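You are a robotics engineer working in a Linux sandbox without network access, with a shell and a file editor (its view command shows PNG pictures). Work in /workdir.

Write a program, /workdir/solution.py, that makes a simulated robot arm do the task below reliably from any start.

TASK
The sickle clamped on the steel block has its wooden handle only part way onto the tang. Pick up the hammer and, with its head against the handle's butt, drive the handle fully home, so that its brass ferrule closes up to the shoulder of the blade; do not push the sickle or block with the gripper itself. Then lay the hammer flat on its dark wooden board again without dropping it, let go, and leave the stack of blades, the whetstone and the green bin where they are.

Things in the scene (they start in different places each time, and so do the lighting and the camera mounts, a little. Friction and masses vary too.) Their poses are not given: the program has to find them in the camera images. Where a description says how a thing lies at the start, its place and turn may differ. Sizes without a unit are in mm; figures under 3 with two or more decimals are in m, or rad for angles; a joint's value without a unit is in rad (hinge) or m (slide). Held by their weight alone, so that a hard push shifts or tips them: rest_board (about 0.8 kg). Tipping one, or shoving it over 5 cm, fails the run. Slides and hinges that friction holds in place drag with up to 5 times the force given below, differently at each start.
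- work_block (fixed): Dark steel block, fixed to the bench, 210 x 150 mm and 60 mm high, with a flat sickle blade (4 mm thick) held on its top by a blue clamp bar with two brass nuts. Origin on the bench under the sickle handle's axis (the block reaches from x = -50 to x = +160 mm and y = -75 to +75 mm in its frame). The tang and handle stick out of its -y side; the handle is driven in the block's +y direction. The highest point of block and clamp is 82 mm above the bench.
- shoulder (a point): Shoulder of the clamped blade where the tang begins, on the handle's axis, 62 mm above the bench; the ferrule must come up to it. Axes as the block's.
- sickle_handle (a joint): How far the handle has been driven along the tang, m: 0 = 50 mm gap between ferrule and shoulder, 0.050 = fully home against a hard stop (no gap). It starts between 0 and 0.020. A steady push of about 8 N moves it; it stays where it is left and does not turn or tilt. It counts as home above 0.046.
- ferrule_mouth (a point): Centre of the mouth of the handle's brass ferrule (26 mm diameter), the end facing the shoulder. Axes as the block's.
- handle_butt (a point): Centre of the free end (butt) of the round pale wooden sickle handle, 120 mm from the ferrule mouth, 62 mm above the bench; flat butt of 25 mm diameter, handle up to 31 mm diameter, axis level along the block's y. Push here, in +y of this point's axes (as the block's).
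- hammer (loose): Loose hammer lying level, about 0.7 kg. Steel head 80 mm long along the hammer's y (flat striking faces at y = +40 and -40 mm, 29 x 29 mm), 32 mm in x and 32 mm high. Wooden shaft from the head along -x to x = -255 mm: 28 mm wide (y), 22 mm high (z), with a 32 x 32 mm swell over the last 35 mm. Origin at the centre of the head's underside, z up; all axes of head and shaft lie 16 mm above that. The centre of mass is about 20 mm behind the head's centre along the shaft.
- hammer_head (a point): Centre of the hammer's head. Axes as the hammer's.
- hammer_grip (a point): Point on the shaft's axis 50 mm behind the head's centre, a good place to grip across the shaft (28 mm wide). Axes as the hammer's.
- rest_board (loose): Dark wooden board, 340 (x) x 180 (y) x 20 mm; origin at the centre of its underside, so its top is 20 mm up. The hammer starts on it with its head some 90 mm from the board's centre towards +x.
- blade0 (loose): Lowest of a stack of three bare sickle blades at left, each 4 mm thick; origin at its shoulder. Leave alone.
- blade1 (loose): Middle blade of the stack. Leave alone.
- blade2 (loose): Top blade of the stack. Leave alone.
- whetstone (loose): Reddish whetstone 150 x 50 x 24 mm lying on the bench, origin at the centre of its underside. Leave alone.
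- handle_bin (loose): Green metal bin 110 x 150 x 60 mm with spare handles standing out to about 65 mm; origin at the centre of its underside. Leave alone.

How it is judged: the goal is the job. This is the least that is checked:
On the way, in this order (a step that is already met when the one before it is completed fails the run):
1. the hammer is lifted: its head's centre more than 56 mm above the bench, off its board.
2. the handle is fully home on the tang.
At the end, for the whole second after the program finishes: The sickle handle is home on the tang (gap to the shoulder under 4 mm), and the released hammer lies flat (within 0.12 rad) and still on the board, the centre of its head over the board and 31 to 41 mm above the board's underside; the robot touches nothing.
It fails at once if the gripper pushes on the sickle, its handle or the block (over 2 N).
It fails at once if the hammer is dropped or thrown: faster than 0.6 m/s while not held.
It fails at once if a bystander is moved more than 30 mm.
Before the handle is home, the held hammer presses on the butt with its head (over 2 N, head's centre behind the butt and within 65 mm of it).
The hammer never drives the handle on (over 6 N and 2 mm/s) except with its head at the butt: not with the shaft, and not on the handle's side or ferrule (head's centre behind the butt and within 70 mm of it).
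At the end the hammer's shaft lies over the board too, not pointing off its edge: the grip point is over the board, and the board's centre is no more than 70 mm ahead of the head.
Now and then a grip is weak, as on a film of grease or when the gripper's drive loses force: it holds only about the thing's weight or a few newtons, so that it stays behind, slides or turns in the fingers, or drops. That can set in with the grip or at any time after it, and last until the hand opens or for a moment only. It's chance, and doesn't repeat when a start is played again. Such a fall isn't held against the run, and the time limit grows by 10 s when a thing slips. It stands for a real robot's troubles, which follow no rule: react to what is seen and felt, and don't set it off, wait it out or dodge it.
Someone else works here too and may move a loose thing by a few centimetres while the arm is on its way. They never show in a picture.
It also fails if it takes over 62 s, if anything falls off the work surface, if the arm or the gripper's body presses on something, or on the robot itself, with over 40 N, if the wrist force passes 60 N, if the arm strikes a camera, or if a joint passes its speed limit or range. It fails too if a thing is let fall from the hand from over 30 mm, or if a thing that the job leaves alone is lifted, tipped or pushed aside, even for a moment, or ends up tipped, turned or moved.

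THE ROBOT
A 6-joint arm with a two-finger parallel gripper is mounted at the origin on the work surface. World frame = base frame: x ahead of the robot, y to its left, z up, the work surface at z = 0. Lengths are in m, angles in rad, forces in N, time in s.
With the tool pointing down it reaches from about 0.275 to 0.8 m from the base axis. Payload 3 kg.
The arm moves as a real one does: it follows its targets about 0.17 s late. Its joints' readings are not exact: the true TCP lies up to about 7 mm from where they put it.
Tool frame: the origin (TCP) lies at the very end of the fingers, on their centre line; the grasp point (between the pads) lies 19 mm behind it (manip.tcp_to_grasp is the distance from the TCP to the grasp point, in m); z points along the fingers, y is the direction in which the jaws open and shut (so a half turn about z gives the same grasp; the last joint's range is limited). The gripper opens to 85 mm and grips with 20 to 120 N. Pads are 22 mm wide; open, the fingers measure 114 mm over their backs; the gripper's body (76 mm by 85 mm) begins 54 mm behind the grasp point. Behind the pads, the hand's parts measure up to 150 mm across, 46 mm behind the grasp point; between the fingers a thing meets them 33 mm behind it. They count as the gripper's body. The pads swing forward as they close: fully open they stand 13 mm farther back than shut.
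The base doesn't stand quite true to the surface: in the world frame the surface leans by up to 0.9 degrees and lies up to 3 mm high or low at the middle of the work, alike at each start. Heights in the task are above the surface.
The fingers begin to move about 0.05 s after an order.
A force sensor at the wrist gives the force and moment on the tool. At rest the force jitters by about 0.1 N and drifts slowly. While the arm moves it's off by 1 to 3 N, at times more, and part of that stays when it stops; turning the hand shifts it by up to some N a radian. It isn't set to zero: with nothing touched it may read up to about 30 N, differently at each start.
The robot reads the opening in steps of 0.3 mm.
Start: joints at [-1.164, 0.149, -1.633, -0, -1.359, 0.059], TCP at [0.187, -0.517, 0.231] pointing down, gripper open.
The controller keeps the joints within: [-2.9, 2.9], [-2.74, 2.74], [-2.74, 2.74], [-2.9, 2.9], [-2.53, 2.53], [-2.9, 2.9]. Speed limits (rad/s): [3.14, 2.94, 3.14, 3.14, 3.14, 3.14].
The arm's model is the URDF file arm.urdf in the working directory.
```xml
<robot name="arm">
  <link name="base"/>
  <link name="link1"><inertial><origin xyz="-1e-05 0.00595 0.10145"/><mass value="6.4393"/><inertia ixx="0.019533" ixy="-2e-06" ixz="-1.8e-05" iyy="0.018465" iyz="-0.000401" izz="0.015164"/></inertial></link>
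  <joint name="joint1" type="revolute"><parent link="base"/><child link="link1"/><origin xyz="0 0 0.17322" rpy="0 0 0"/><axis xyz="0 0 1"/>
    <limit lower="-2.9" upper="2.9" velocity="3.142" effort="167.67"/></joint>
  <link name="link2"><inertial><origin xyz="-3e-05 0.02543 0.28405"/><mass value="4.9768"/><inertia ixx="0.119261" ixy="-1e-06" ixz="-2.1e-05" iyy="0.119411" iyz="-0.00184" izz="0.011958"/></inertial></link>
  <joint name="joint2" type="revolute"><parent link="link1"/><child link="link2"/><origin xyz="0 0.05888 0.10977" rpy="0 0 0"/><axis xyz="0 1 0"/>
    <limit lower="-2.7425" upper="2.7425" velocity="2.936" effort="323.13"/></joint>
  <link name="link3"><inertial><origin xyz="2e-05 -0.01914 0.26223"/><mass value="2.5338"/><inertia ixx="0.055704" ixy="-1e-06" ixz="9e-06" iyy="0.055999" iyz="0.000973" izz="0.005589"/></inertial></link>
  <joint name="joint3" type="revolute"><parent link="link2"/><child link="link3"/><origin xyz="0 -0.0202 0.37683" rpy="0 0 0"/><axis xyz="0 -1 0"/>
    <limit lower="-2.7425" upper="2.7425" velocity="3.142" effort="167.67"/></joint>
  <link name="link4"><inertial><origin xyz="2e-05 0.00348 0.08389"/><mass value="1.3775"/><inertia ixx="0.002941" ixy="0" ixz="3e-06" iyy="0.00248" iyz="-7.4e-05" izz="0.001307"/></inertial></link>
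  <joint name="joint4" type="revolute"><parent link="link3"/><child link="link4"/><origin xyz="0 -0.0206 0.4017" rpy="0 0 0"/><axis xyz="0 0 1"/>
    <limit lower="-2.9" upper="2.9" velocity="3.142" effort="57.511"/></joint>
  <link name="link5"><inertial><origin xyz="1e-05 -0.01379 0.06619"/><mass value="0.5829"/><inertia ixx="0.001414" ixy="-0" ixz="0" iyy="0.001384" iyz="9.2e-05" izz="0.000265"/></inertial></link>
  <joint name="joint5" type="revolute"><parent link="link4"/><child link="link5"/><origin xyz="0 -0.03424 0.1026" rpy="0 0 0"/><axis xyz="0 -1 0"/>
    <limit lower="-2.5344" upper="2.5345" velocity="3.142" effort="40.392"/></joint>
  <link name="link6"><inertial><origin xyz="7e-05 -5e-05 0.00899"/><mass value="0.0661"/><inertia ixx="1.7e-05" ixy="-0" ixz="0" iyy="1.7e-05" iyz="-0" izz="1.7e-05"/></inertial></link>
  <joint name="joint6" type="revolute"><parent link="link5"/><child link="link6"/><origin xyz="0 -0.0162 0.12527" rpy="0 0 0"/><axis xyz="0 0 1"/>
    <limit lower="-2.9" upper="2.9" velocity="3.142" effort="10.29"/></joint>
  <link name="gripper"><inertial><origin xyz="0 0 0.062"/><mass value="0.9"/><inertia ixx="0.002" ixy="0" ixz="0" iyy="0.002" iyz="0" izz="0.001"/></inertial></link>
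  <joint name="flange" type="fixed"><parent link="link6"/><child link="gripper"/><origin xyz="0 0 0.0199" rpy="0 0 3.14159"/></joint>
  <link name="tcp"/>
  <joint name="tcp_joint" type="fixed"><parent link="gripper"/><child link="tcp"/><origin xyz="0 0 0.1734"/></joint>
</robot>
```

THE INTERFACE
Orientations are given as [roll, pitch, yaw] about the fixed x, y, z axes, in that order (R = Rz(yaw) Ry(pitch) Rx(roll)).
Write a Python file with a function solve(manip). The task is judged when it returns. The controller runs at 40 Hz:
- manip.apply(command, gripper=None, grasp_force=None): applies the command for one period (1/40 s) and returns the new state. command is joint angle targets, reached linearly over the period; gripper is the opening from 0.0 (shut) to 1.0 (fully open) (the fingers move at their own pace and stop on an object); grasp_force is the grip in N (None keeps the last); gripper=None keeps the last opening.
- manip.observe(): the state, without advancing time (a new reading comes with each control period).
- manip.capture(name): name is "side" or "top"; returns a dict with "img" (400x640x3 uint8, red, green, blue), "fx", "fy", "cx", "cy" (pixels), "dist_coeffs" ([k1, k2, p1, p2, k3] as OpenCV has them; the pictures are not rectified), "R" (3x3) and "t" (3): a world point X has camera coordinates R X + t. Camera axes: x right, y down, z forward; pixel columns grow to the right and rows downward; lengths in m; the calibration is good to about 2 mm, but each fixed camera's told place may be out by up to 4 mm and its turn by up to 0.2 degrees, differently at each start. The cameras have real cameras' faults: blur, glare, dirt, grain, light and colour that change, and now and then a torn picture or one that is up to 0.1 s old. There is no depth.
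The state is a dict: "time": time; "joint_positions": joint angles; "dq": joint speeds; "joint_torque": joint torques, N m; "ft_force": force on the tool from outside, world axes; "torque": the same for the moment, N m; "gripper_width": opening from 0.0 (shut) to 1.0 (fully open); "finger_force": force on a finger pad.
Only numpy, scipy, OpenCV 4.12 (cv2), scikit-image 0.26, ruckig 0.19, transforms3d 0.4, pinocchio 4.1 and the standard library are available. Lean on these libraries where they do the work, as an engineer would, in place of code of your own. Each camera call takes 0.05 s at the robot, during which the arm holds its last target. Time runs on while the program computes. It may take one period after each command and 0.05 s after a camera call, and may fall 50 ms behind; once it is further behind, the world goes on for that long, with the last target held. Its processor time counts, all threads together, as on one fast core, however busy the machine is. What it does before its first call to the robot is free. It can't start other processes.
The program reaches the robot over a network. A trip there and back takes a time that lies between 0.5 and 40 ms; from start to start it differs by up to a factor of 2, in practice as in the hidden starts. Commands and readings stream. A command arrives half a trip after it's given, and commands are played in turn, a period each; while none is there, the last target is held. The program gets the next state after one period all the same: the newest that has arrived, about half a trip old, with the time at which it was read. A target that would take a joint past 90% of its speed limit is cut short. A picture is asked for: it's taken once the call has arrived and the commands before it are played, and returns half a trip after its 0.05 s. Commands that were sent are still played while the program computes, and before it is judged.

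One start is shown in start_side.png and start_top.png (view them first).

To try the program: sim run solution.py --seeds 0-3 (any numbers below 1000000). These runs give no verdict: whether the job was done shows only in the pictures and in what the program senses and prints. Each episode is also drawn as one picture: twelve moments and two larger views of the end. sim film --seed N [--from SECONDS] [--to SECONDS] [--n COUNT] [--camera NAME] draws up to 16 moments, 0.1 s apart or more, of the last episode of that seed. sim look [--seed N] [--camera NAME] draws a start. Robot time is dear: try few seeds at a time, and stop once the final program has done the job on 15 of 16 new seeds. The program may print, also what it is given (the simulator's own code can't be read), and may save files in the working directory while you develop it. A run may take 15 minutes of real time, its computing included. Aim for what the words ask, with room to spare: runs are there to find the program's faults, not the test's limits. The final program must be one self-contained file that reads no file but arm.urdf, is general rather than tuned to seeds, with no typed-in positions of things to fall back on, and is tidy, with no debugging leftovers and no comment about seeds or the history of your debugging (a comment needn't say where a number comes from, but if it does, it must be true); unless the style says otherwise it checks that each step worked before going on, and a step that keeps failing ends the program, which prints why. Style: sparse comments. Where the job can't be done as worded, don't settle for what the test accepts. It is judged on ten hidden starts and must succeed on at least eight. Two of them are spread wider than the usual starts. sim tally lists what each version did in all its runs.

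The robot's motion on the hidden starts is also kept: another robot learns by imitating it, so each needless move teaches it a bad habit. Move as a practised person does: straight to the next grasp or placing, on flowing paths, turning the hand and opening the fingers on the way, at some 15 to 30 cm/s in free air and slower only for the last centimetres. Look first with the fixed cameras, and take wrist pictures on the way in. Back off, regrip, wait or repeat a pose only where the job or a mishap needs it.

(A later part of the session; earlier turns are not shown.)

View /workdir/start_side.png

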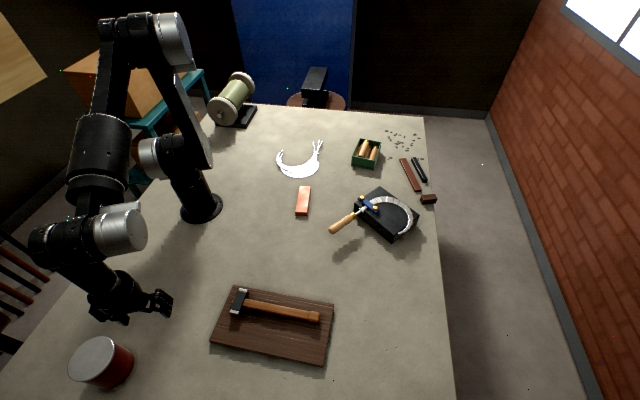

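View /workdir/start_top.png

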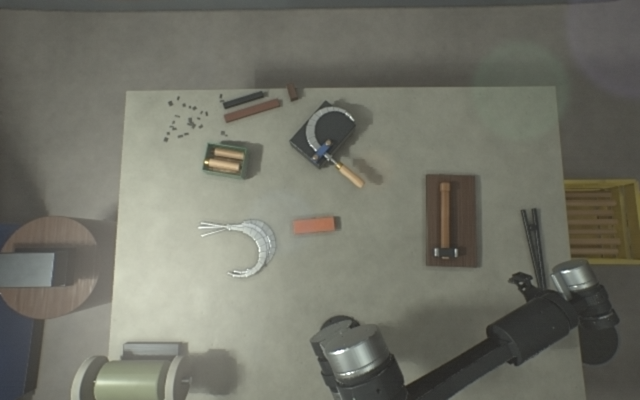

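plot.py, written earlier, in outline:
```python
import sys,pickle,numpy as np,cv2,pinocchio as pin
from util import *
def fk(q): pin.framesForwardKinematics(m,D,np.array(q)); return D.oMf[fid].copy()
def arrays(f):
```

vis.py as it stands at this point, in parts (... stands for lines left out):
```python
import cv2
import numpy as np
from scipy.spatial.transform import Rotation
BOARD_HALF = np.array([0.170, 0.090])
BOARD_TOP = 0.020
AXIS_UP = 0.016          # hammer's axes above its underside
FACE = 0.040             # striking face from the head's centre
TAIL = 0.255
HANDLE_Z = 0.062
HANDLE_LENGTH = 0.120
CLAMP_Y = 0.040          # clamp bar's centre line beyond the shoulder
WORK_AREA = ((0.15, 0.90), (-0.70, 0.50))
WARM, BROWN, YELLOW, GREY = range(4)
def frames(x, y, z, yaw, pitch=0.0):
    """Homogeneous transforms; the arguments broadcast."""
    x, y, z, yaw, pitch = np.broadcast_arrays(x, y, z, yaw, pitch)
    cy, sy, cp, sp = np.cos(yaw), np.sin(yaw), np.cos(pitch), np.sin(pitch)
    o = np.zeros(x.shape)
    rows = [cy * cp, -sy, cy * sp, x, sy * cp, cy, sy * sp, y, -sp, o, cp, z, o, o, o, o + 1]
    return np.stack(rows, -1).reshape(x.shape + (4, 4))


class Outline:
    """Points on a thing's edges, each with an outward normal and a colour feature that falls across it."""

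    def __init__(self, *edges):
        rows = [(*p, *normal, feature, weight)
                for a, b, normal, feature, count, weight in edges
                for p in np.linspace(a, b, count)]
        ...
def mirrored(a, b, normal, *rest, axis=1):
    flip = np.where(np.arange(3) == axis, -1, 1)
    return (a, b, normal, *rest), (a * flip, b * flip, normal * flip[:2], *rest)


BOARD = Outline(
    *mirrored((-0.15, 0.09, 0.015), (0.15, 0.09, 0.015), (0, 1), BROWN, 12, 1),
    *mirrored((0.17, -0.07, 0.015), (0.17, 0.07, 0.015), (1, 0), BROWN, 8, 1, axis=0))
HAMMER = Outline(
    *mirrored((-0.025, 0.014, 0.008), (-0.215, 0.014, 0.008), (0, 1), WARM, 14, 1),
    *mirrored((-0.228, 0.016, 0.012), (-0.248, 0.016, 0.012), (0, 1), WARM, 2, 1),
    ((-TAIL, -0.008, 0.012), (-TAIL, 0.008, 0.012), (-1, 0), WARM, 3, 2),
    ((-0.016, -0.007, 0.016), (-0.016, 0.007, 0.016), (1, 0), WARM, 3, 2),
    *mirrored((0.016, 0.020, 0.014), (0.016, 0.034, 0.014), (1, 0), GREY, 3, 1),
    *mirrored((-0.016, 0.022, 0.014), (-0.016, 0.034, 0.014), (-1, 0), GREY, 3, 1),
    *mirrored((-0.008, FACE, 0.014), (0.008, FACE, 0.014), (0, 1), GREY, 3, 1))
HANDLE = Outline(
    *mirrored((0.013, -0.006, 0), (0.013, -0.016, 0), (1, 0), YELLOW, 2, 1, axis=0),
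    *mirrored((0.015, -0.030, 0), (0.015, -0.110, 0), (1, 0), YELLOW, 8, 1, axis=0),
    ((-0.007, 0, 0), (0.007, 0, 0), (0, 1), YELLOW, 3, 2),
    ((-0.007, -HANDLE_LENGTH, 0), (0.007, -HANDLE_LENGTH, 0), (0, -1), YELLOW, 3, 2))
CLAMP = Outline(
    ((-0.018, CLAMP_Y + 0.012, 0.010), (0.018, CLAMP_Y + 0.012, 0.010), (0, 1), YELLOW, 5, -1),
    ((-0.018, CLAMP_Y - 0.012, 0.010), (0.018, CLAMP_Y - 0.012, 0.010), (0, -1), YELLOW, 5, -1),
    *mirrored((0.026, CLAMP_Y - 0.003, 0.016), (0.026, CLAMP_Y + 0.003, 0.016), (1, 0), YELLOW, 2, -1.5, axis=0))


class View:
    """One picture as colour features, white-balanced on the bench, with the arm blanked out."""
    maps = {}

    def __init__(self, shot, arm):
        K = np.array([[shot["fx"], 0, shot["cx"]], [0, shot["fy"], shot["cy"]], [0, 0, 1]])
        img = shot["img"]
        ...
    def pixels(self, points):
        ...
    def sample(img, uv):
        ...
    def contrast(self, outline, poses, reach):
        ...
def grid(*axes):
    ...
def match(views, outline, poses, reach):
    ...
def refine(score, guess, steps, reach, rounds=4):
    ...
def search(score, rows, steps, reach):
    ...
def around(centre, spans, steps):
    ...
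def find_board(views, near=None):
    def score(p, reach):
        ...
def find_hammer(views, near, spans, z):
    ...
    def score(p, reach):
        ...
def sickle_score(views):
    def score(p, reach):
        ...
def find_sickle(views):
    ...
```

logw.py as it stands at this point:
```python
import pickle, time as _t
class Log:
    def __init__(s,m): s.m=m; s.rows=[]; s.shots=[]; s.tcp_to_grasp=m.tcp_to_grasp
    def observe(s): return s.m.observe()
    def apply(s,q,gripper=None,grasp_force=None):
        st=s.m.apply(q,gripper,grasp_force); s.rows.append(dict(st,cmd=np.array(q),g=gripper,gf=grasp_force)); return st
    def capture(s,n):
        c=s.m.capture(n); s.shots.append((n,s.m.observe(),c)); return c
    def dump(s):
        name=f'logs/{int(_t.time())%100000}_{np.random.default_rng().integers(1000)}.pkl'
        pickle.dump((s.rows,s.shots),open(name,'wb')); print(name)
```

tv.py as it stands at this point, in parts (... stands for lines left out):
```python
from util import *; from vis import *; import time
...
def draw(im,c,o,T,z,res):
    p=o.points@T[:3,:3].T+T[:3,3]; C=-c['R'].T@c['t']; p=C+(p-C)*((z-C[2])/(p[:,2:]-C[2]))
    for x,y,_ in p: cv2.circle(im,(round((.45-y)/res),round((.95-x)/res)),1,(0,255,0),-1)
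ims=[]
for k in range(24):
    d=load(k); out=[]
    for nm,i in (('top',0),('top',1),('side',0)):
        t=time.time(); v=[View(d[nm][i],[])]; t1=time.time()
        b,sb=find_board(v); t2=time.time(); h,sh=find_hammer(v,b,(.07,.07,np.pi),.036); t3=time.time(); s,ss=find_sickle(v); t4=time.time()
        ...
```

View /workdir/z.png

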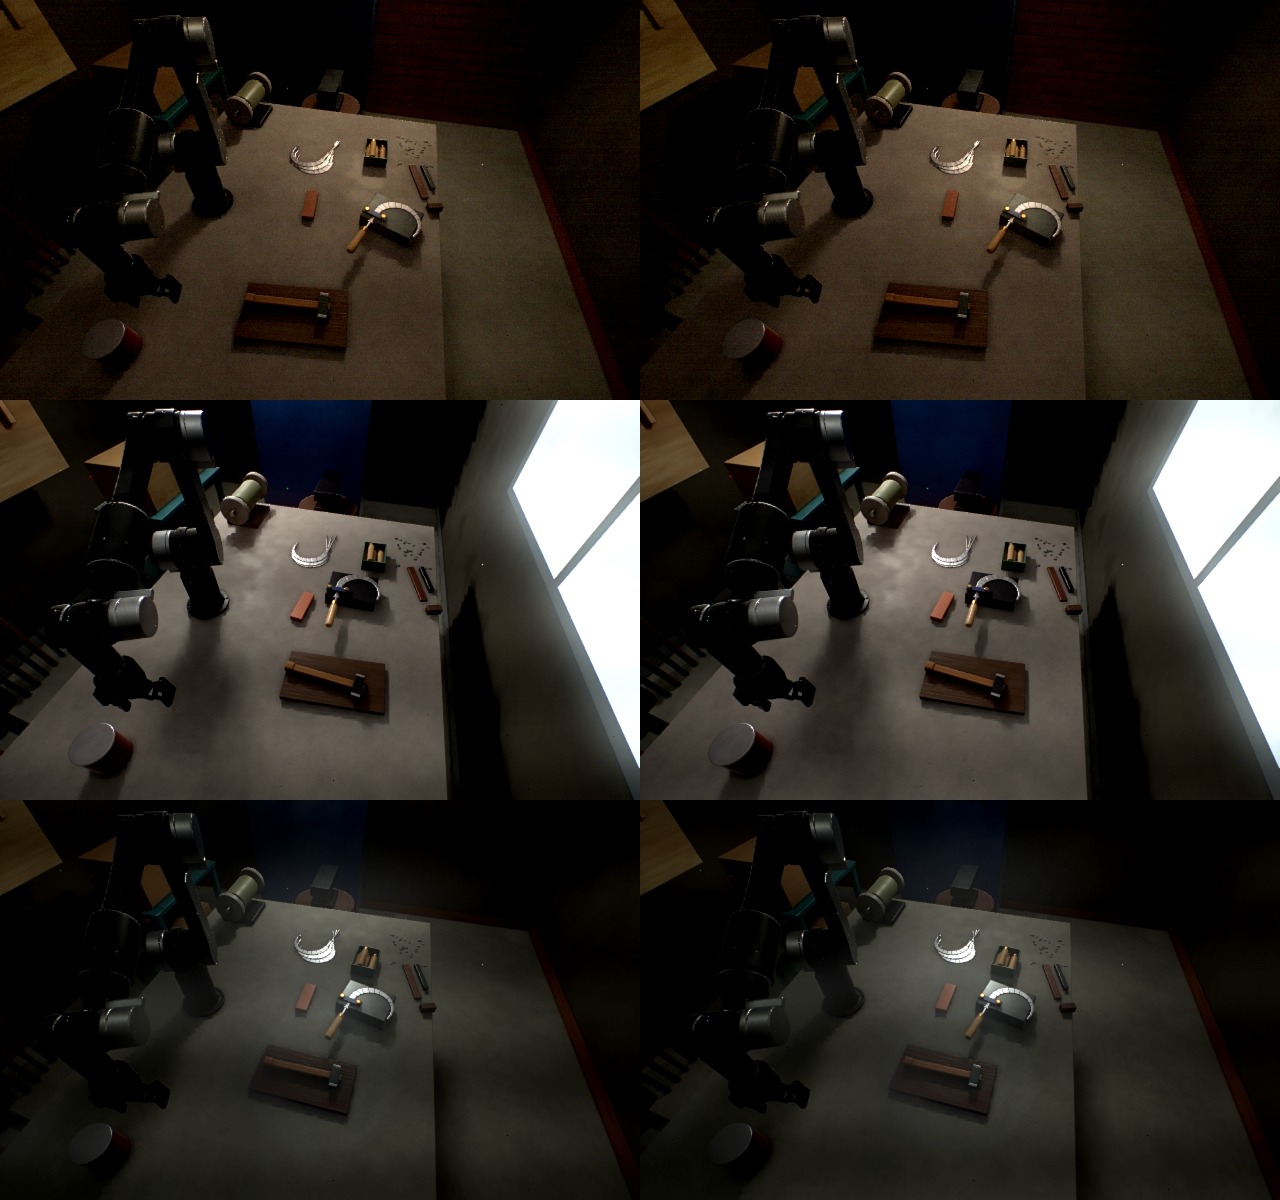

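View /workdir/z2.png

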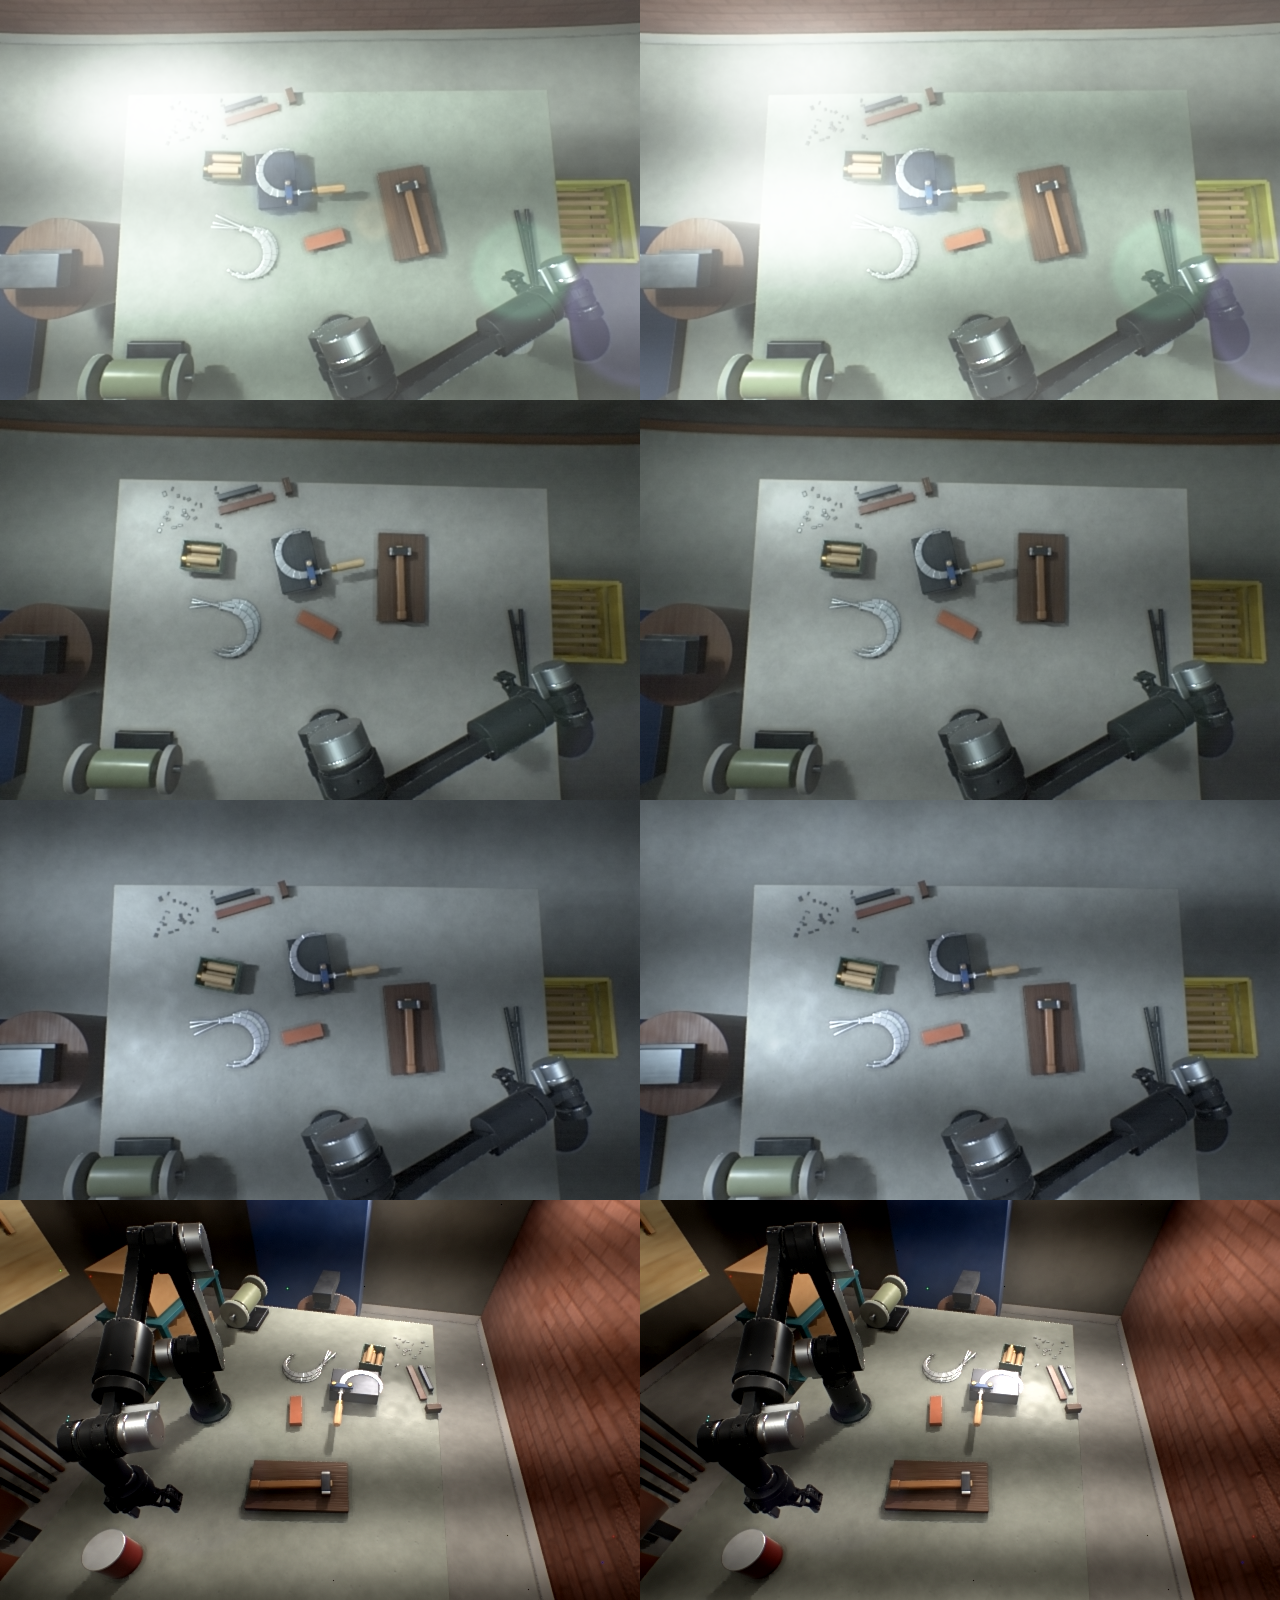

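```bash
cd /workdir; cat > solution.py <<'E'
"""Pick up the hammer, press the sickle's handle home with its head, and lay it back on its board."""
from collections import deque

import cv2
import numpy as np
import pinocchio as pin

BOARD_HALF = np.array([0.170, 0.090])
BOARD_TOP = 0.020
AXIS_UP = 0.016             # hammer's axes above its underside
ON_BOARD = BOARD_TOP + AXIS_UP
FACE = 0.040                # striking faces from the head's centre
TAIL = 0.255                # end of the shaft from the head's centre
HANDLE_Z = 0.062
HANDLE_LENGTH = 0.120
HANDLE_RADIUS = 0.016
CLAMP_Y = 0.039             # clamp bar's centre line beyond the shoulder
WORK_AREA = ((0.15, 0.90), (-0.70, 0.50))

DT = 1 / 40
SPEED = 0.27
TURN_RATE = 1.3
ACCELERATION = 0.7
JAW_SPAN = 0.085
OPEN = 0.75
FIRM, SOFT = 120, 20
GRIP_AT = 0.042             # close behind the head, so that the push doesn't pry the jaws open
TIP_DEPTH = 0.010           # fingertips below the shaft's axis
CARRY_Z, CARRY_HIGH_Z = 0.082, 0.125
STANDOFF = 0.020
MAX_PUSH = 48.0
ATTEMPTS = 6


class Failure(Exception):
    """The job can't go on."""


class Setback(Exception):
    """A step went wrong, but the hammer is still in the hand."""


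class NotHeld(Exception):
    """The hand isn't carrying the hammer."""


# Geometry

def frames(x=0.0, y=0.0, z=0.0, yaw=0.0, pitch=0.0):
    """Homogeneous transforms; the arguments broadcast."""
    x, y, z, yaw, pitch = np.broadcast_arrays(x, y, z, yaw, pitch)
    cy, sy, cp, sp = np.cos(yaw), np.sin(yaw), np.cos(pitch), np.sin(pitch)
    o = np.zeros(x.shape)
    rows = [cy * cp, -sy, cy * sp, x, sy * cp, cy, sy * sp, y, -sp, o, cp, z, o, o, o, o + 1]
    return np.stack(rows, -1).reshape(x.shape + (4, 4))


def at(frame, x=0.0, y=0.0, z=0.0):
    return (frame @ [x, y, z, 1])[..., :3]


def yaw_of(frame):
    return np.arctan2(frame[1, 0], frame[0, 0])


def wrap(angle, period=2 * np.pi):
    return (angle + period / 2) % period - period / 2


def grid(*axes):
    return np.stack(np.meshgrid(*axes, indexing="ij"), -1).reshape(-1, len(axes))


def around(centre, spans, steps):
    return centre + grid(*(np.arange(-round(s / d), round(s / d) + 1) * d for s, d in zip(spans, steps)))


def box_distance(points, low, high):
    return np.linalg.norm(points - np.clip(points, low, high), axis=-1)


# Vision

WARM, BROWN, YELLOW, STEEL = range(4)


class Outline:
    """Points on a thing's edges, each with an outward normal and a colour feature that falls across it."""

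    def __init__(self, *edges):
        rows = np.array([(*point, *normal, 0, feature, weight)
                         for start, end, normal, feature, count, weight in edges
                         for point in np.linspace(start, end, count)], np.float32)
        self.points, self.normals, self.feature = rows[:, :3], rows[:, 3:6], rows[:, 6]
        self.weight = rows[:, 7] / np.abs(rows[:, 7]).sum()


def mirrored(start, end, normal, *rest, axis=1):
    flip = np.where(np.arange(3) == axis, -1, 1)
    return (start, end, normal, *rest), (start * flip, end * flip, normal * flip[:2], *rest)


BOARD = Outline(
    *mirrored((-0.15, 0.09, 0.015), (0.15, 0.09, 0.015), (0, 1), BROWN, 12, 1),
    *mirrored((0.17, -0.07, 0.015), (0.17, 0.07, 0.015), (1, 0), BROWN, 8, 1, axis=0))
HAMMER = Outline(  # origin: centre of the head
    *mirrored((-0.025, 0.014, 0.008), (-0.215, 0.014, 0.008), (0, 1), WARM, 14, 1),
    *mirrored((-0.228, 0.016, 0.012), (-0.248, 0.016, 0.012), (0, 1), WARM, 2, 1),
    ((-TAIL, -0.008, 0.012), (-TAIL, 0.008, 0.012), (-1, 0), WARM, 3, 2),
    ((-0.016, -0.007, 0.016), (-0.016, 0.007, 0.016), (1, 0), WARM, 3, 2),
    *mirrored((0.016, 0.017, 0.014), (0.016, 0.029, 0.014), (1, 0), STEEL, 3, 1),
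    *mirrored((-0.016, 0.021, 0.014), (-0.016, 0.029, 0.014), (-1, 0), STEEL, 3, 1),
    *mirrored((-0.008, FACE, 0.014), (0.008, FACE, 0.014), (0, 1), STEEL, 3, 1))
HANDLE = Outline(  # origin: mouth of the ferrule
    *mirrored((0.013, -0.006, 0), (0.013, -0.016, 0), (1, 0), YELLOW, 2, 1, axis=0),
    *mirrored((0.015, -0.030, 0), (0.015, -0.110, 0), (1, 0), YELLOW, 8, 1, axis=0),
    ((-0.007, 0, 0), (0.007, 0, 0), (0, 1), YELLOW, 3, 2),
    ((-0.007, -HANDLE_LENGTH, 0), (0.007, -HANDLE_LENGTH, 0), (0, -1), YELLOW, 3, 2))
CLAMP = Outline(  # origin: the shoulder; negative weights, as the bar is blue
    ((-0.018, CLAMP_Y + 0.012, 0.010), (0.018, CLAMP_Y + 0.012, 0.010), (0, 1), YELLOW, 5, -1),
    ((-0.018, CLAMP_Y - 0.012, 0.010), (0.018, CLAMP_Y - 0.012, 0.010), (0, -1), YELLOW, 5, -1),
    *mirrored((0.026, CLAMP_Y - 0.003, 0.016), (0.026, CLAMP_Y + 0.003, 0.016), (1, 0), YELLOW, 2, -1.5, axis=0))
MIN_MATCH = 0.08


class View:
    """One picture as colour features, white-balanced on the bench, with the arm blanked out."""

    def __init__(self, shot, arm_spheres, shift):
        K = np.array([[shot["fx"], 0, shot["cx"]], [0, shot["fy"], shot["cy"]], [0, 0, 1]])
        img = shot["img"]
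        if np.any(shot["dist_coeffs"]):
            img = cv2.undistort(img, K, np.asarray(shot["dist_coeffs"]))
        img = cv2.GaussianBlur(img.astype(np.float32), (0, 0), 0.6)
        self.height = img.shape[0]
        self.P = K @ np.column_stack([shot["R"], shot["t"]]) @ frames(*shift)
        self.eye = -np.linalg.solve(self.P[:, :3], self.P[:, 3])
        free = np.ones(img.shape[:2], np.uint8)
        for centre, radius in arm_spheres:
            u, v, depth = self.P @ np.append(centre, 1)
            cv2.circle(free, (round(u / depth), round(v / depth)), round(K[0, 0] * radius / depth), 0, -1)
        spots = grid(*(np.linspace(*side, 25) for side in WORK_AREA), [0.0])
        bench = np.median(self.sample(img, spots)[self.sample(free, spots) > 0], axis=0)
        r, g, b = (channel / np.float32(max(level, 1)) for channel, level in zip(cv2.split(img), bench))
        brown = (r - b) / (r + b + 0.15)
        steel = -brown / 0.3 - np.clip(g - 0.6, 0, 0.4) / 0.5
        features = np.stack([(r - b) / 0.45, brown / 0.2, ((r + g) / 2 - b) / 0.45, steel])
        features[:, free == 0] = np.nan
        self.features = features

    def sample(self, img, points):
        p = (points @ self.P[:, :3].T + self.P[:, 3]).astype(np.float32)
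        return cv2.remap(img, (p[:, :2] / p[:, 2:])[None], None, cv2.INTER_NEAREST)[0]

    def match(self, outline, poses, reach):
        """Per pose, the mean contrast across the part of the outline that is in sight."""
        points = np.vstack([outline.points - reach * outline.normals, outline.points + reach * outline.normals])
        points = np.column_stack([points, np.ones(len(points))]).T.astype(np.float32)
        P = (self.P @ poses).astype(np.float32)
        u, v, depth = (np.ascontiguousarray(P[:, i]) @ points for i in range(3))
        v = np.clip(v / depth, 0, self.height - 1) + self.height * np.tile(outline.feature, 2)
        stacked = self.features.reshape(-1, self.features.shape[2])
        inner, outer = np.hsplit(cv2.remap(stacked, u / depth, v, cv2.INTER_LINEAR, borderValue=np.nan), 2)
        fall = np.tanh(inner - outer)
        seen = np.isfinite(fall)
        return np.where(seen, fall, 0) @ outline.weight / (seen @ np.abs(outline.weight) + 0.15)


def search(score, rows, steps, reach):
    """Maximise score(parameter rows, reach): the best of `rows`, refined on shrinking grids."""
    values = np.concatenate([score(part, reach) for part in np.array_split(rows, len(rows) // 2000 + 1)])
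    best, steps = rows[np.argmax(values)], np.array(steps)
    pattern = grid(*[np.arange(-2, 3)] * len(best))
    for _ in range(4):
        rows = best + pattern * steps
        values = score(rows, max(reach, 0.004))
        best, steps, reach = rows[np.argmax(values)], steps / 2, reach / 2
    return best, values.max()


def find_board(view, near=None):
    def pose(p):
        return frames(p[..., 0], p[..., 1], 0, p[..., 2])

    if near is None:
        rows = grid(*(np.arange(*side, 0.03) for side in WORK_AREA), np.arange(0, np.pi, 0.26))
    else:
        rows = around([*at(near)[:2], yaw_of(near)], (0.06, 0.06, 0.3), (0.02, 0.02, 0.15))
    best, score = search(lambda p, reach: view.match(BOARD, pose(p), reach), rows, (0.012, 0.012, 0.1), 0.025)
    return pose(best) if score > MIN_MATCH else None


def find_hammer(view, near, span, turn):
    """The hammer's frame, sought by shifting `near` level and turning it about the middle of the shaft."""
    middle, pitch = at(near, -TAIL / 2), -np.arcsin(near[2, 0])

    def pose(p):
        return frames(p[..., 0], p[..., 1], middle[2], p[..., 2], pitch) @ frames(TAIL / 2)

    rows = around([*middle[:2], yaw_of(near)], (span, span, turn), (0.012, 0.012, 0.13))
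    best, score = search(lambda p, reach: view.match(HAMMER, pose(p), reach), rows, (0.006, 0.006, 0.05), 0.011)
    return pose(best) if score > MIN_MATCH else None


def find_slip(view, expected, grip_at):
    """How far the held hammer has slid forward and nodded in the jaws, or zeros if it clearly hasn't."""
    def score(p, reach):
        in_hand = frames(-grip_at, p[:, 2], 0, 0, p[:, 1]) @ frames(grip_at + p[:, 0])
        return view.match(HAMMER, expected @ in_hand, reach)

    _, unmoved = search(score, around([0, 0, 0], (0, 0, 0.012), (1, 1, 0.006)), (0.002, 0.02, 0.004), 0.008)
    best, moved = search(score, around([0.02, 0.2, 0], (0.05, 0.6, 0.018), (0.01, 0.06, 0.009)), (0.005, 0.03, 0.004), 0.010)
    return best[:2] if moved > max(1.08 * unmoved, MIN_MATCH) else np.zeros(2)


def find_sickle(view):
    """The shoulder's frame and the gap to the ferrule, sought around the bluest spots."""
    def score(p, reach):
        shoulder = frames(p[:, 0], p[:, 1], HANDLE_Z, p[:, 2])
        return 0.6 * view.match(HANDLE, shoulder @ frames(0, -p[:, 3]), reach) + 0.4 * view.match(CLAMP, shoulder, reach)

    spots = grid(*(np.arange(*side, 0.008) for side in WORK_AREA), [HANDLE_Z + 0.01])
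    yellow = np.nan_to_num(view.features[YELLOW])
    blue = view.sample(cv2.blur(yellow, (21, 21)) - cv2.blur(yellow, (5, 5)), spots)
    rows = []
    for _ in range(8):
        spot = spots[np.argmax(blue)]
        blue[np.linalg.norm(spots - spot, axis=1) < 0.03] = -np.inf
        rows.append(around([*spot[:2], 0, 0.04], (0.01, 0.01, np.pi, 0), (0.01, 0.01, 0.07, 1)))
    rows = np.vstack(rows)
    rows[:, :2] -= at(frames(yaw=rows[:, 2]), y=CLAMP_Y)[:, :2]
    (x, y, yaw, gap), value = search(score, rows, (0.005, 0.005, 0.035, 0.008), 0.011)
    return (frames(x, y, HANDLE_Z, yaw), gap) if value > MIN_MATCH else (None, None)


def measure_gap(view, shoulder):
    gaps = np.arange(-0.006, 0.058, 0.0005)
    values = view.match(HANDLE, shoulder @ frames(0, -gaps), 0.004)
    return gaps[np.argmax(values)] if values.max() > MIN_MATCH else None


def triangulate(eyes, points):
    """The point nearest to the rays from each eye through its point."""
    rays = [(point - eye) / np.linalg.norm(point - eye) for eye, point in zip(eyes, points)]
    across = [np.eye(3) - np.outer(ray, ray) for ray in rays]
    return np.linalg.solve(sum(across), sum(a @ eye for a, eye in zip(across, eyes)))


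# Motion

class Stroke:
    """A straight move with smooth speed ramps. Overlapping strokes add up to a flowing path."""

    def __init__(self, change, speed):
        length = np.linalg.norm(change[:3])
        cruise = max(length / speed, abs(change[3]) / TURN_RATE)
        self.ramp = np.clip(np.sqrt(length / ACCELERATION), 0.15, max(speed / ACCELERATION, 0.15))
        self.cruise = max(cruise, self.ramp)
        self.change, self.time = change, 0.0

    def time_left(self):
        return self.cruise + self.ramp - self.time

    def remainder(self):
        def covered(t):
            s = np.clip(t / self.ramp, 0, 1)
            return self.ramp * (s ** 3 - s ** 4 / 2) + max(t - self.ramp, 0)

        return self.change * (1 - (covered(self.time) - covered(self.time - self.cruise)) / self.cruise)


class Arm:
    """The arm with its tool pointing down. A pose is the TCP's x, y, z and yaw."""

    def __init__(self, manip):
        self.manip = manip
        self.model = pin.buildModelFromUrdf("arm.urdf")
        self.data = self.model.createData()
        self.tcp = self.model.getFrameId("tcp")
        self.state = manip.observe()
        self.q = np.array(self.state["joint_positions"])
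        tool = self.fk(self.q)
        self.goal = np.append(tool.translation, yaw_of(tool.rotation))
        self.strokes = []
        self.opening, self.grip = 1.0, FIRM
        self.forces = deque([self.state["ft_force"]], maxlen=12)

    def fk(self, q):
        pin.framesForwardKinematics(self.model, self.data, np.asarray(q))
        return self.data.oMf[self.tcp].copy()

    def ik(self, pose):
        target = pin.SE3(frames(*pose) @ np.diag([1.0, -1, -1, 1]))
        q = self.q
        for _ in range(20):
            error = pin.log6(self.fk(q).actInv(target)).vector
            if np.linalg.norm(error) < 1e-5 and np.all(np.abs(q) < self.model.upperPositionLimit):
                return q
            J = pin.computeFrameJacobian(self.model, self.data, q, self.tcp)
            q = q + J.T @ np.linalg.solve(J @ J.T + 1e-5 * np.eye(6), error)
        raise Failure(f"the pose {np.round(pose, 3)} is out of reach")

    def pose(self):
        tool = self.fk(self.state["joint_positions"])
        return np.append(tool.translation, self.goal[3] + wrap(yaw_of(tool.rotation) - self.goal[3]))

    def force(self, samples=1):
        return np.mean(list(self.forces)[-samples:], axis=0)

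    def width(self):
        return self.state["gripper_width"] * JAW_SPAN

    def spheres(self):
        """Spheres that cover the arm as it stands."""
        tool = self.fk(self.state["joint_positions"]).homogeneous
        joints = [self.data.oMi[i].translation.copy() for i in range(2, 7)]
        limbs = list(zip(joints, joints[1:], (0.075, 0.055, 0.065, 0.055)))
        limbs.append((joints[-1], at(tool, z=-0.11), 0.05))
        for side in (-1, 1):
            limbs.append((at(tool, 0, side * (self.width() / 2 + 0.008), -0.012), at(tool, 0, side * 0.045, -0.08), 0.018))
        return [(centre, radius) for start, end, radius in limbs for centre in np.linspace(start, end, 8)]

    def target(self):
        return self.goal - sum(stroke.remainder() for stroke in self.strokes)

    def move(self, goal, speed=SPEED):
        """Queue a stroke that sets in while the one before it slows down."""
        stroke = Stroke(goal - self.goal, speed)
        if self.strokes:
            last = self.strokes[-1]
            stroke.time = min(0.0, min(last.ramp, stroke.ramp) - last.time_left())
        self.strokes.append(stroke)
        self.goal = np.array(goal)
        return stroke

    def halt(self, touching=False):
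        self.goal = self.pose() if touching else self.target()
        self.strokes = []

    def step(self):
        for stroke in self.strokes:
            stroke.time += DT
        self.strokes = [stroke for stroke in self.strokes if stroke.time_left() > 0]
        self.q = self.ik(self.target())
        self.state = self.manip.apply(self.q, self.opening, self.grip)
        self.forces.append(self.state["ft_force"])

    def run(self, watch=None, through=None):
        """Play the queued strokes, or just up to the end of the stroke `through`."""
        while self.strokes and (through is None or through in self.strokes):
            self.step()
            if watch:
                watch()

    def hold(self, until, seconds, watch=None):
        for _ in range(round(seconds / DT)):
            if until():
                return True
            self.step()
            if watch:
                watch()
        return until()


def raised(pose, height):
    return pose + [0, 0, height, 0]


def wrist_allows(point, yaw):
    return abs(np.arctan2(point[1], point[0]) - yaw) < 2.5


# The job

class Job:
    def __init__(self, manip):
        self.manip = manip
        self.arm = Arm(manip)
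        self.shift = {"top": np.zeros(2), "side": np.zeros(2)}
        self.board = self.hammer = self.shoulder = self.gap = None
        self.home = False
        self.grip_at = GRIP_AT      # where the shaft is held, behind the head's centre
        self.flip = 0.0             # the hand's yaw less the hammer's
        self.depth = TIP_DEPTH      # the TCP below the shaft's axis
        self.empty_fz = self.picked_z = 0.0

    def look(self, camera):
        shot = self.manip.capture(camera)
        self.arm.state = self.manip.observe()
        return View(shot, self.arm.spheres(), self.shift[camera])

    def survey(self):
        """Find everything, and shift the two cameras so that they agree on the hammer."""
        for _ in range(4):
            top, side = self.look("top"), self.look("side")
            shoulder, self.gap = find_sickle(top)
            board = find_board(top)
            if shoulder is None or board is None:
                continue
            hammer = find_hammer(top, board @ frames(TAIL / 2, 0, ON_BOARD), 0.085, np.pi)
            other = None if hammer is None else find_hammer(side, hammer, 0.024, 0.13)
            if other is None:
                continue
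            offset = (at(other, -GRIP_AT) - at(hammer, -GRIP_AT))[:2]
            if np.linalg.norm(offset) < 0.025 and abs(wrap(yaw_of(other) - yaw_of(hammer))) < 0.08:
                share = offset * [0.5, 0.25]
                self.shift = {"top": -share, "side": offset - share}
                self.board, self.hammer, self.shoulder = (frames(*share) @ f for f in (board, hammer, shoulder))
                return
        raise Failure("the cameras don't show the sickle, the board and the hammer")

    def over_board(self, point, margin=0.0):
        return np.all(np.abs(at(np.linalg.inv(self.board), *point)[:2]) < BOARD_HALF - margin)

    def sickle_distance(self, points):
        """Level distance of world points from the handle and the block."""
        local = (points[..., :2] - self.shoulder[:2, 3]) @ self.shoulder[:2, :2]
        handle = box_distance(local, (-HANDLE_RADIUS, -self.gap - HANDLE_LENGTH), (HANDLE_RADIUS, 0))
        return min(handle.min(), box_distance(local, (-0.05, 0), (0.16, 0.17)).min())

    def held_hammer(self, pose):
        return frames(*pose[:2], pose[2] + self.depth, pose[3] - self.flip) @ frames(self.grip_at)

    def hand_pose(self, head, yaw):
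        """The hand's pose, at the given yaw, that puts the centre of the hammer's head at `head`."""
        return np.append(at(frames(*head, yaw - self.flip), -self.grip_at, 0, -self.depth), yaw)

    def yaw_along(self, frame, point, then=None):
        """The nearest hand yaw along the frame's x axis that the wrist allows, also for a turn on to `then`."""
        now = self.arm.goal[3]
        nearest = now + wrap(yaw_of(frame) - now, np.pi)

        def cost(yaw):
            allowed = wrist_allows(point, yaw)
            if then is not None:
                allowed &= wrist_allows(at(then), yaw + wrap(yaw_of(then) - yaw, np.pi))
            return not allowed, abs(yaw - now)

        return min((nearest, nearest - np.pi, nearest + np.pi), key=cost)

    def plan_grasp(self, grip_at):
        """The grasp nearest to the head at which the hand stays clear of the sickle."""
        hand = grid(np.linspace(-0.04, 0.04, 5), np.linspace(-0.075, 0.075, 9), [0.0], [1.0])
        hand = hand[(np.abs(hand[:, 0]) < 0.03) | (np.abs(hand[:, 1]) < 0.05)]
        for self.grip_at in np.arange(grip_at, 0.13, 0.01):
            if self.sickle_distance(hand @ (self.hammer @ frames(-self.grip_at)).T) > 0.012:
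                break
        else:
            raise Failure("the hammer lies too close to the sickle to be gripped")
        point = at(self.hammer, -self.grip_at)
        yaw = self.yaw_along(self.hammer, point, self.shoulder)
        self.flip = yaw - yaw_of(self.hammer)
        return raised(np.append(point, yaw), -TIP_DEPTH)

    def pick_up(self, grip_at):
        arm = self.arm
        arm.opening, arm.grip = OPEN, FIRM
        grasp = self.plan_grasp(grip_at)
        for _ in range(3):
            approach = arm.move(raised(grasp, 0.07))
            arm.move(raised(grasp, 0.022), 0.15)
            arm.move(grasp, 0.05)
            arm.run(through=approach)
            seen = find_hammer(self.look("side"), self.hammer, 0.06, 0.4)
            if seen is None or max(np.linalg.norm(at(seen, x) - at(self.hammer, x)) for x in (0, -0.12)) < 0.007:
                break
            print("The hammer has been moved.")
            self.hammer = seen
            arm.halt()
            grasp = self.plan_grasp(grip_at)
        else:
            raise NotHeld("the hammer isn't where it was seen")
        free_fz = arm.force(8)[2]

        def watch_fingertips():
            if arm.force()[2] > free_fz + 8:
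                arm.halt(touching=True)
                if arm.goal[2] > grasp[2] + 0.010:
                    raise NotHeld("the fingers came down on something")

        arm.run(watch_fingertips)
        arm.hold(lambda: arm.pose()[2] < arm.goal[2] + 0.003, 0.4, watch_fingertips)
        self.empty_fz = free_fz
        arm.opening = 0.0
        gripped = arm.hold(lambda: arm.state["finger_force"] > 0.6 * FIRM, 0.8)
        if not gripped or not 0.019 < arm.width() < 0.033:
            raise NotHeld("the fingers have no firm hold of the shaft")
        self.picked_z = arm.goal[2]
        self.depth = at(self.hammer, -self.grip_at)[2] - self.picked_z

    def watch_hold(self):
        arm = self.arm
        if arm.width() < 0.016:
            raise NotHeld("the hammer has slipped out of the fingers")

    def watch_carry(self):
        arm = self.arm
        self.watch_hold()
        if arm.pose()[2] > self.picked_z + 0.025 and arm.force(8)[2] > self.empty_fz - 2.5:
            raise NotHeld("the hammer's weight isn't on the hand")

    def carry(self, goal):
        """Queue a level carry to above `goal`: low, unless the sickle is in the way."""
        arm = self.arm
        points = np.column_stack([HAMMER.points, np.ones(len(HAMMER.points))])
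        swept = np.array([points @ self.held_hammer(pose).T for pose in np.linspace(arm.goal, goal, 20)])
        height = (CARRY_Z if self.sickle_distance(swept) > 0.02 else CARRY_HIGH_Z) - self.depth
        if height > arm.goal[2] + 0.005:
            arm.move(raised(arm.goal, height - arm.goal[2]))
        return arm.move(raised(goal, height - goal[2]))

    def drive(self):
        arm = self.arm
        axis = np.append(self.shoulder[:3, 1], 0)
        head = at(self.shoulder, y=-self.gap - HANDLE_LENGTH - FACE)
        contact = self.hand_pose(head, self.yaw_along(self.shoulder, head))
        self.carry(contact - (STANDOFF + 0.025) * axis)
        arm.move(contact - STANDOFF * axis, 0.12)
        arm.run(self.watch_carry)
        slide, nod = find_slip(self.look("side"), self.held_hammer(arm.pose()), self.grip_at)
        try:
            if abs(slide) > 0.012 or abs(nod) > 0.13 or arm.state["finger_force"] < 0.6 * FIRM:
                raise Setback("the grip on the hammer has given way")
            self.press(contact, axis)
        finally:
            arm.halt()
            back = arm.pose() - 0.04 * axis
            arm.move(raised(back, CARRY_Z - self.depth - back[2]))

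    def press(self, contact, axis):
        """Push along the handle until the force rises clearly above its drag, yielding to side forces."""
        arm = self.arm
        along, width = axis[:3], arm.width()
        zero, touched, drags = None, None, []
        for tick in range(round(10 / DT)):
            if tick == 8:
                zero = arm.force(6)
            load = np.zeros(3) if zero is None else arm.force(2) - zero
            push, advance = -load @ along, (arm.pose() - contact) @ axis
            if touched is None and push > 5:
                touched = advance
            driven = 0.0 if touched is None else advance - touched
            if 0.005 < driven < self.gap - 0.008:
                drags.append(push)
            limit = min(np.median(drags) + 14, MAX_PUSH) if drags and driven > self.gap - 0.008 else MAX_PUSH
            if push > limit or np.linalg.norm(load) > MAX_PUSH + 2:
                if driven < self.gap - 0.010:
                    raise Setback("the handle stopped short of home")
                self.home = True
                return
            self.watch_hold()
            if arm.width() > width + 0.004 or driven > self.gap + 0.015:
                raise Setback("the hammer gives way in the fingers")
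            if touched is None and advance > 0.025:
                raise Setback("the hammer's head didn't meet the butt")
            speed = 0.035 if driven < self.gap - 0.008 else 0.02
            speed = min(speed, max(0.006, 0.0015 * (MAX_PUSH - push)))
            side = load + push * along
            give = 0.0007 * side * max(0.0, 1 - 4 / max(np.linalg.norm(side), 1e-6))
            arm.goal[:3] += (speed * along + give) * DT
            arm.step()
        raise Setback("the handle didn't come to its stop")

    def place_pose(self):
        yaw = self.yaw_along(self.board, at(self.board))
        return self.hand_pose(at(frames(*at(self.board), yaw - self.flip), 0.1, 0, ON_BOARD), yaw)

    def put_back(self):
        arm = self.arm
        rest = self.place_pose()
        way = self.carry(rest)
        arm.run(self.watch_carry, through=way)
        board = find_board(self.look("side"), self.board)
        if board is not None and np.linalg.norm(at(board) - at(self.board)) > 0.015:
            print("The board has been moved.")
            self.board = board
            rest = self.place_pose()
            self.carry(rest)
        self.lower(rest)

    def lower(self, rest):
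        """Go down until the hammer lies. If one end lands early, a soft grip lets it turn level."""
        arm = self.arm
        if arm.goal[2] > rest[2] + 0.012:
            arm.move(raised(rest, 0.008), 0.09)
        arm.move(raised(rest, -0.012), 0.025)
        while arm.strokes:
            arm.step()
            self.watch_hold()
            support, early = arm.force()[2] - self.empty_fz, arm.pose()[2] > rest[2] + 0.005
            if support > 18 or support > 0 and not early:
                arm.halt(touching=True)
            elif support > 0 and arm.grip == FIRM:
                arm.grip = SOFT
                arm.halt(touching=True)
                arm.move(raised(rest, -0.012), 0.025)

    def set_down_here(self):
        """If the shaft is still between the fingers, lower it to what lies below before letting go."""
        arm = self.arm
        if arm.opening > 0 or arm.width() < 0.016:
            return
        level = AXIS_UP + BOARD_TOP * self.over_board(arm.goal[:3])
        height = arm.goal[2] + self.depth - level
        if height > 0.005:
            try:
                self.lower(raised(arm.goal, -height))
            except NotHeld:
                arm.halt()

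    def let_go(self):
        """Open, check the handle meanwhile, and lift the hand clear."""
        arm = self.arm
        arm.opening = OPEN
        arm.step()
        gap = measure_gap(self.look("top"), self.shoulder)
        if gap is not None:
            self.home = gap < (0.006 if self.home else 0.002)
            self.gap = max(gap, 0.0)
        if not arm.hold(lambda: arm.width() > 0.045, 1.0):
            raise Failure("the gripper doesn't open")
        arm.move(raised(arm.goal, max(0.0, 0.11 - arm.goal[2])))
        arm.run()

    def relocate(self, last):
        """Find the hammer again: on the board from where the hand is, elsewhere with both cameras."""
        arm = self.arm
        side = self.look("side")
        board = find_board(side, self.board)
        self.board = self.board if board is None else board
        seen = find_hammer(side, frames(*at(last)[:2], ON_BOARD, yaw_of(last)), 0.06, 0.5)
        if seen is not None and self.over_board(at(seen), 0.03) and self.over_board(at(seen, -0.12), 0.015):
            self.hammer = seen
            return True
        bearing = np.arctan2(arm.goal[1], arm.goal[0]) + 0.65
        aside = np.array([0.45 * np.cos(bearing), 0.45 * np.sin(bearing), 0.2, arm.goal[3] + 0.65])
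        arm.move(aside)
        arm.run()
        for span in (0.1, 0.2, 0.2):
            top, side = self.look("top"), self.look("side")
            seen = find_hammer(top, frames(*at(last)[:2], AXIS_UP + 0.01, yaw_of(last)), span, np.pi)
            other = None if seen is None else find_hammer(side, seen, 0.036, 0.26)
            if other is not None:
                head, tail = (triangulate((top.eye, side.eye), (at(seen, x), at(other, x))) for x in (0, -TAIL))
                head[2], tail[2] = max(head[2], AXIS_UP), max(tail[2], AXIS_UP)
                dx, dy, dz = head - tail
                self.hammer = frames(*head, np.arctan2(dy, dx), np.arctan2(-dz, np.hypot(dx, dy)))
                return False
        raise Failure("the hammer can't be found")

    def run(self):
        arm = self.arm
        self.survey()
        grip_at = GRIP_AT
        for _ in range(ATTEMPTS):
            try:
                self.pick_up(grip_at)
                if not self.home and self.grip_at < 0.056:
                    try:
                        self.drive()
                    except Setback as reason:
                        print(f"Taking a new grip: {reason}.")
                self.put_back()
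                last = self.held_hammer(arm.pose())
            except NotHeld as reason:
                print(f"Picking up again: {reason}.")
                last = self.held_hammer(arm.pose())
                arm.halt()
                self.set_down_here()
            self.let_go()
            if self.relocate(last) and self.home:
                print("The handle is home and the hammer is back on its board.")
                return
        raise Failure(f"the job isn't done after {ATTEMPTS} attempts")


def solve(manip):
    try:
        Job(manip).run()
    except Failure as reason:
        print(f"Stopped: {reason}.")
E
cat > devtail.txt <<'E'

import pickle, time as _t, os
np.set_printoptions(precision=4,suppress=True,linewidth=200)
class Log:
    def __init__(s,m): s.m=m; s.rows=[]; s.shots=[]; s.hook=None
    def observe(s): return s.m.observe()
    def apply(s,q,gripper=None,grasp_force=None):
        if s.hook: gripper,grasp_force=s.hook(gripper,grasp_force)
        st=s.m.apply(q,gripper,grasp_force); s.rows.append(dict(st,cmd=np.array(q),g=gripper,gf=grasp_force)); return st
    def capture(s,n):
        c=s.m.capture(n); s.shots.append((n,s.m.observe(),c)); return c
    def dump(s):
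        name=f'logs/{int(_t.time())%100000}_{np.random.default_rng().integers(1000)}.pkl'
        pickle.dump((s.rows,s.shots),open(name,'wb')); print(name)
_solve=solve
L=None; PH={}
def _now(): return L.rows[-1]['time'] if L.rows else 0
def _fmt(r):
    if isinstance(r,np.ndarray) and r.shape==(4,4): return np.r_[r[:3,3],yaw_of(r)]
    if isinstance(r,tuple): return [_fmt(x) for x in r]
    return r
def _wrapf(name):
    f=globals()[name]
    def g(*a,**k):
        r=f(*a,**k); print(f'  {_now():.1f} {name}',_fmt(r)); return r
    globals()[name]=g
for _n in ('find_hammer','find_slip','find_sickle','measure_gap'): _wrapf(_n)
def _wrapm(name):
    f=getattr(Job,name)
    def g(self,*a,**k):
        PH['job']=self; PH['phase']=name; PH['t0']=_now(); PH[name]=PH.get(name,0)+1
        return f(self,*a,**k)
    setattr(Job,name,g)
for _n in ('pick_up','drive','press','put_back','lower','let_go','relocate'): _wrapm(_n)
def solve(manip):
    global L
    L=Log(manip); L.hook=globals().get('HOOK')
    try: _solve(L)
    finally: L.dump()
E
cat solution.py devtail.txt > dev.py
cat > tv2.py <<'E'
from plot import *
import solution as S, time
cv2.setNumThreads(1); np.set_printoptions(precision=4,suppress=True,linewidth=200)
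class M:
    def __init__(s,d): s.d=d; s.n=0
    def observe(s): return s.d['state']
    def capture(s,n): s.n+=1; return s.d[n][0]
for k in range(24):
    m_=M(load(k)); j=S.Job(m_); t=time.time(); j.survey(); print(k,m_.n,round(time.time()-t,2),j.hammer[:2,3],round(S.yaw_of(j.hammer),2),j.shoulder[:2,3],round(j.gap,3),j.shift['side']-j.shift['top'])
ims=[]
for f in ('logs/17338_217.pkl','logs/17337_311.pkl'):
  A,sh=arrays(f)
  for n,s,c in sh[4:6]+sh[8:10]:
    j.arm.state=s; t=time.time(); v=S.View(c,j.arm.spheres(),[0,0]); print(time.time()-t); im=c['img'].copy(); k=np.isnan(v.features[0]); im[k,0]=im[k,0]//2+100; ims.append(im[:,100:520])
save('z.png',grid_(ims,4))
E
OMP_NUM_THREADS=1 python tv2.py
```

View /workdir/z.png

```text
0 2 0.15 [ 0.6227 -0.3185] 0.43 [0.5224 0.0917] 0.032 [ 0.006  -0.0144]
1 2 0.1 [ 0.3011 -0.376 ] -3.05 [0.672  0.0031] 0.038 [ 0.0025 -0.0147]
Traceback (most recent call last):
  File "/workdir/tv2.py", line 9, in <module>
    m_=M(load(k)); j=S.Job(m_); t=time.time(); j.survey(); print(k,m_.n,round(time.time()-t,2),j.hammer[:2,3],round(S.yaw_of(j.hammer),2),j.shoulder[:2,3],round(j.gap,3),j.shift['side']-j.shift['top'])
                                               ~~~~~~~~^^
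  File "/workdir/solution.py", line 410, in survey
    raise Failure("the cameras don't show the sickle, the board and the hammer")
solution.Failure: the cameras don't show the sickle, the board and the hammer
```

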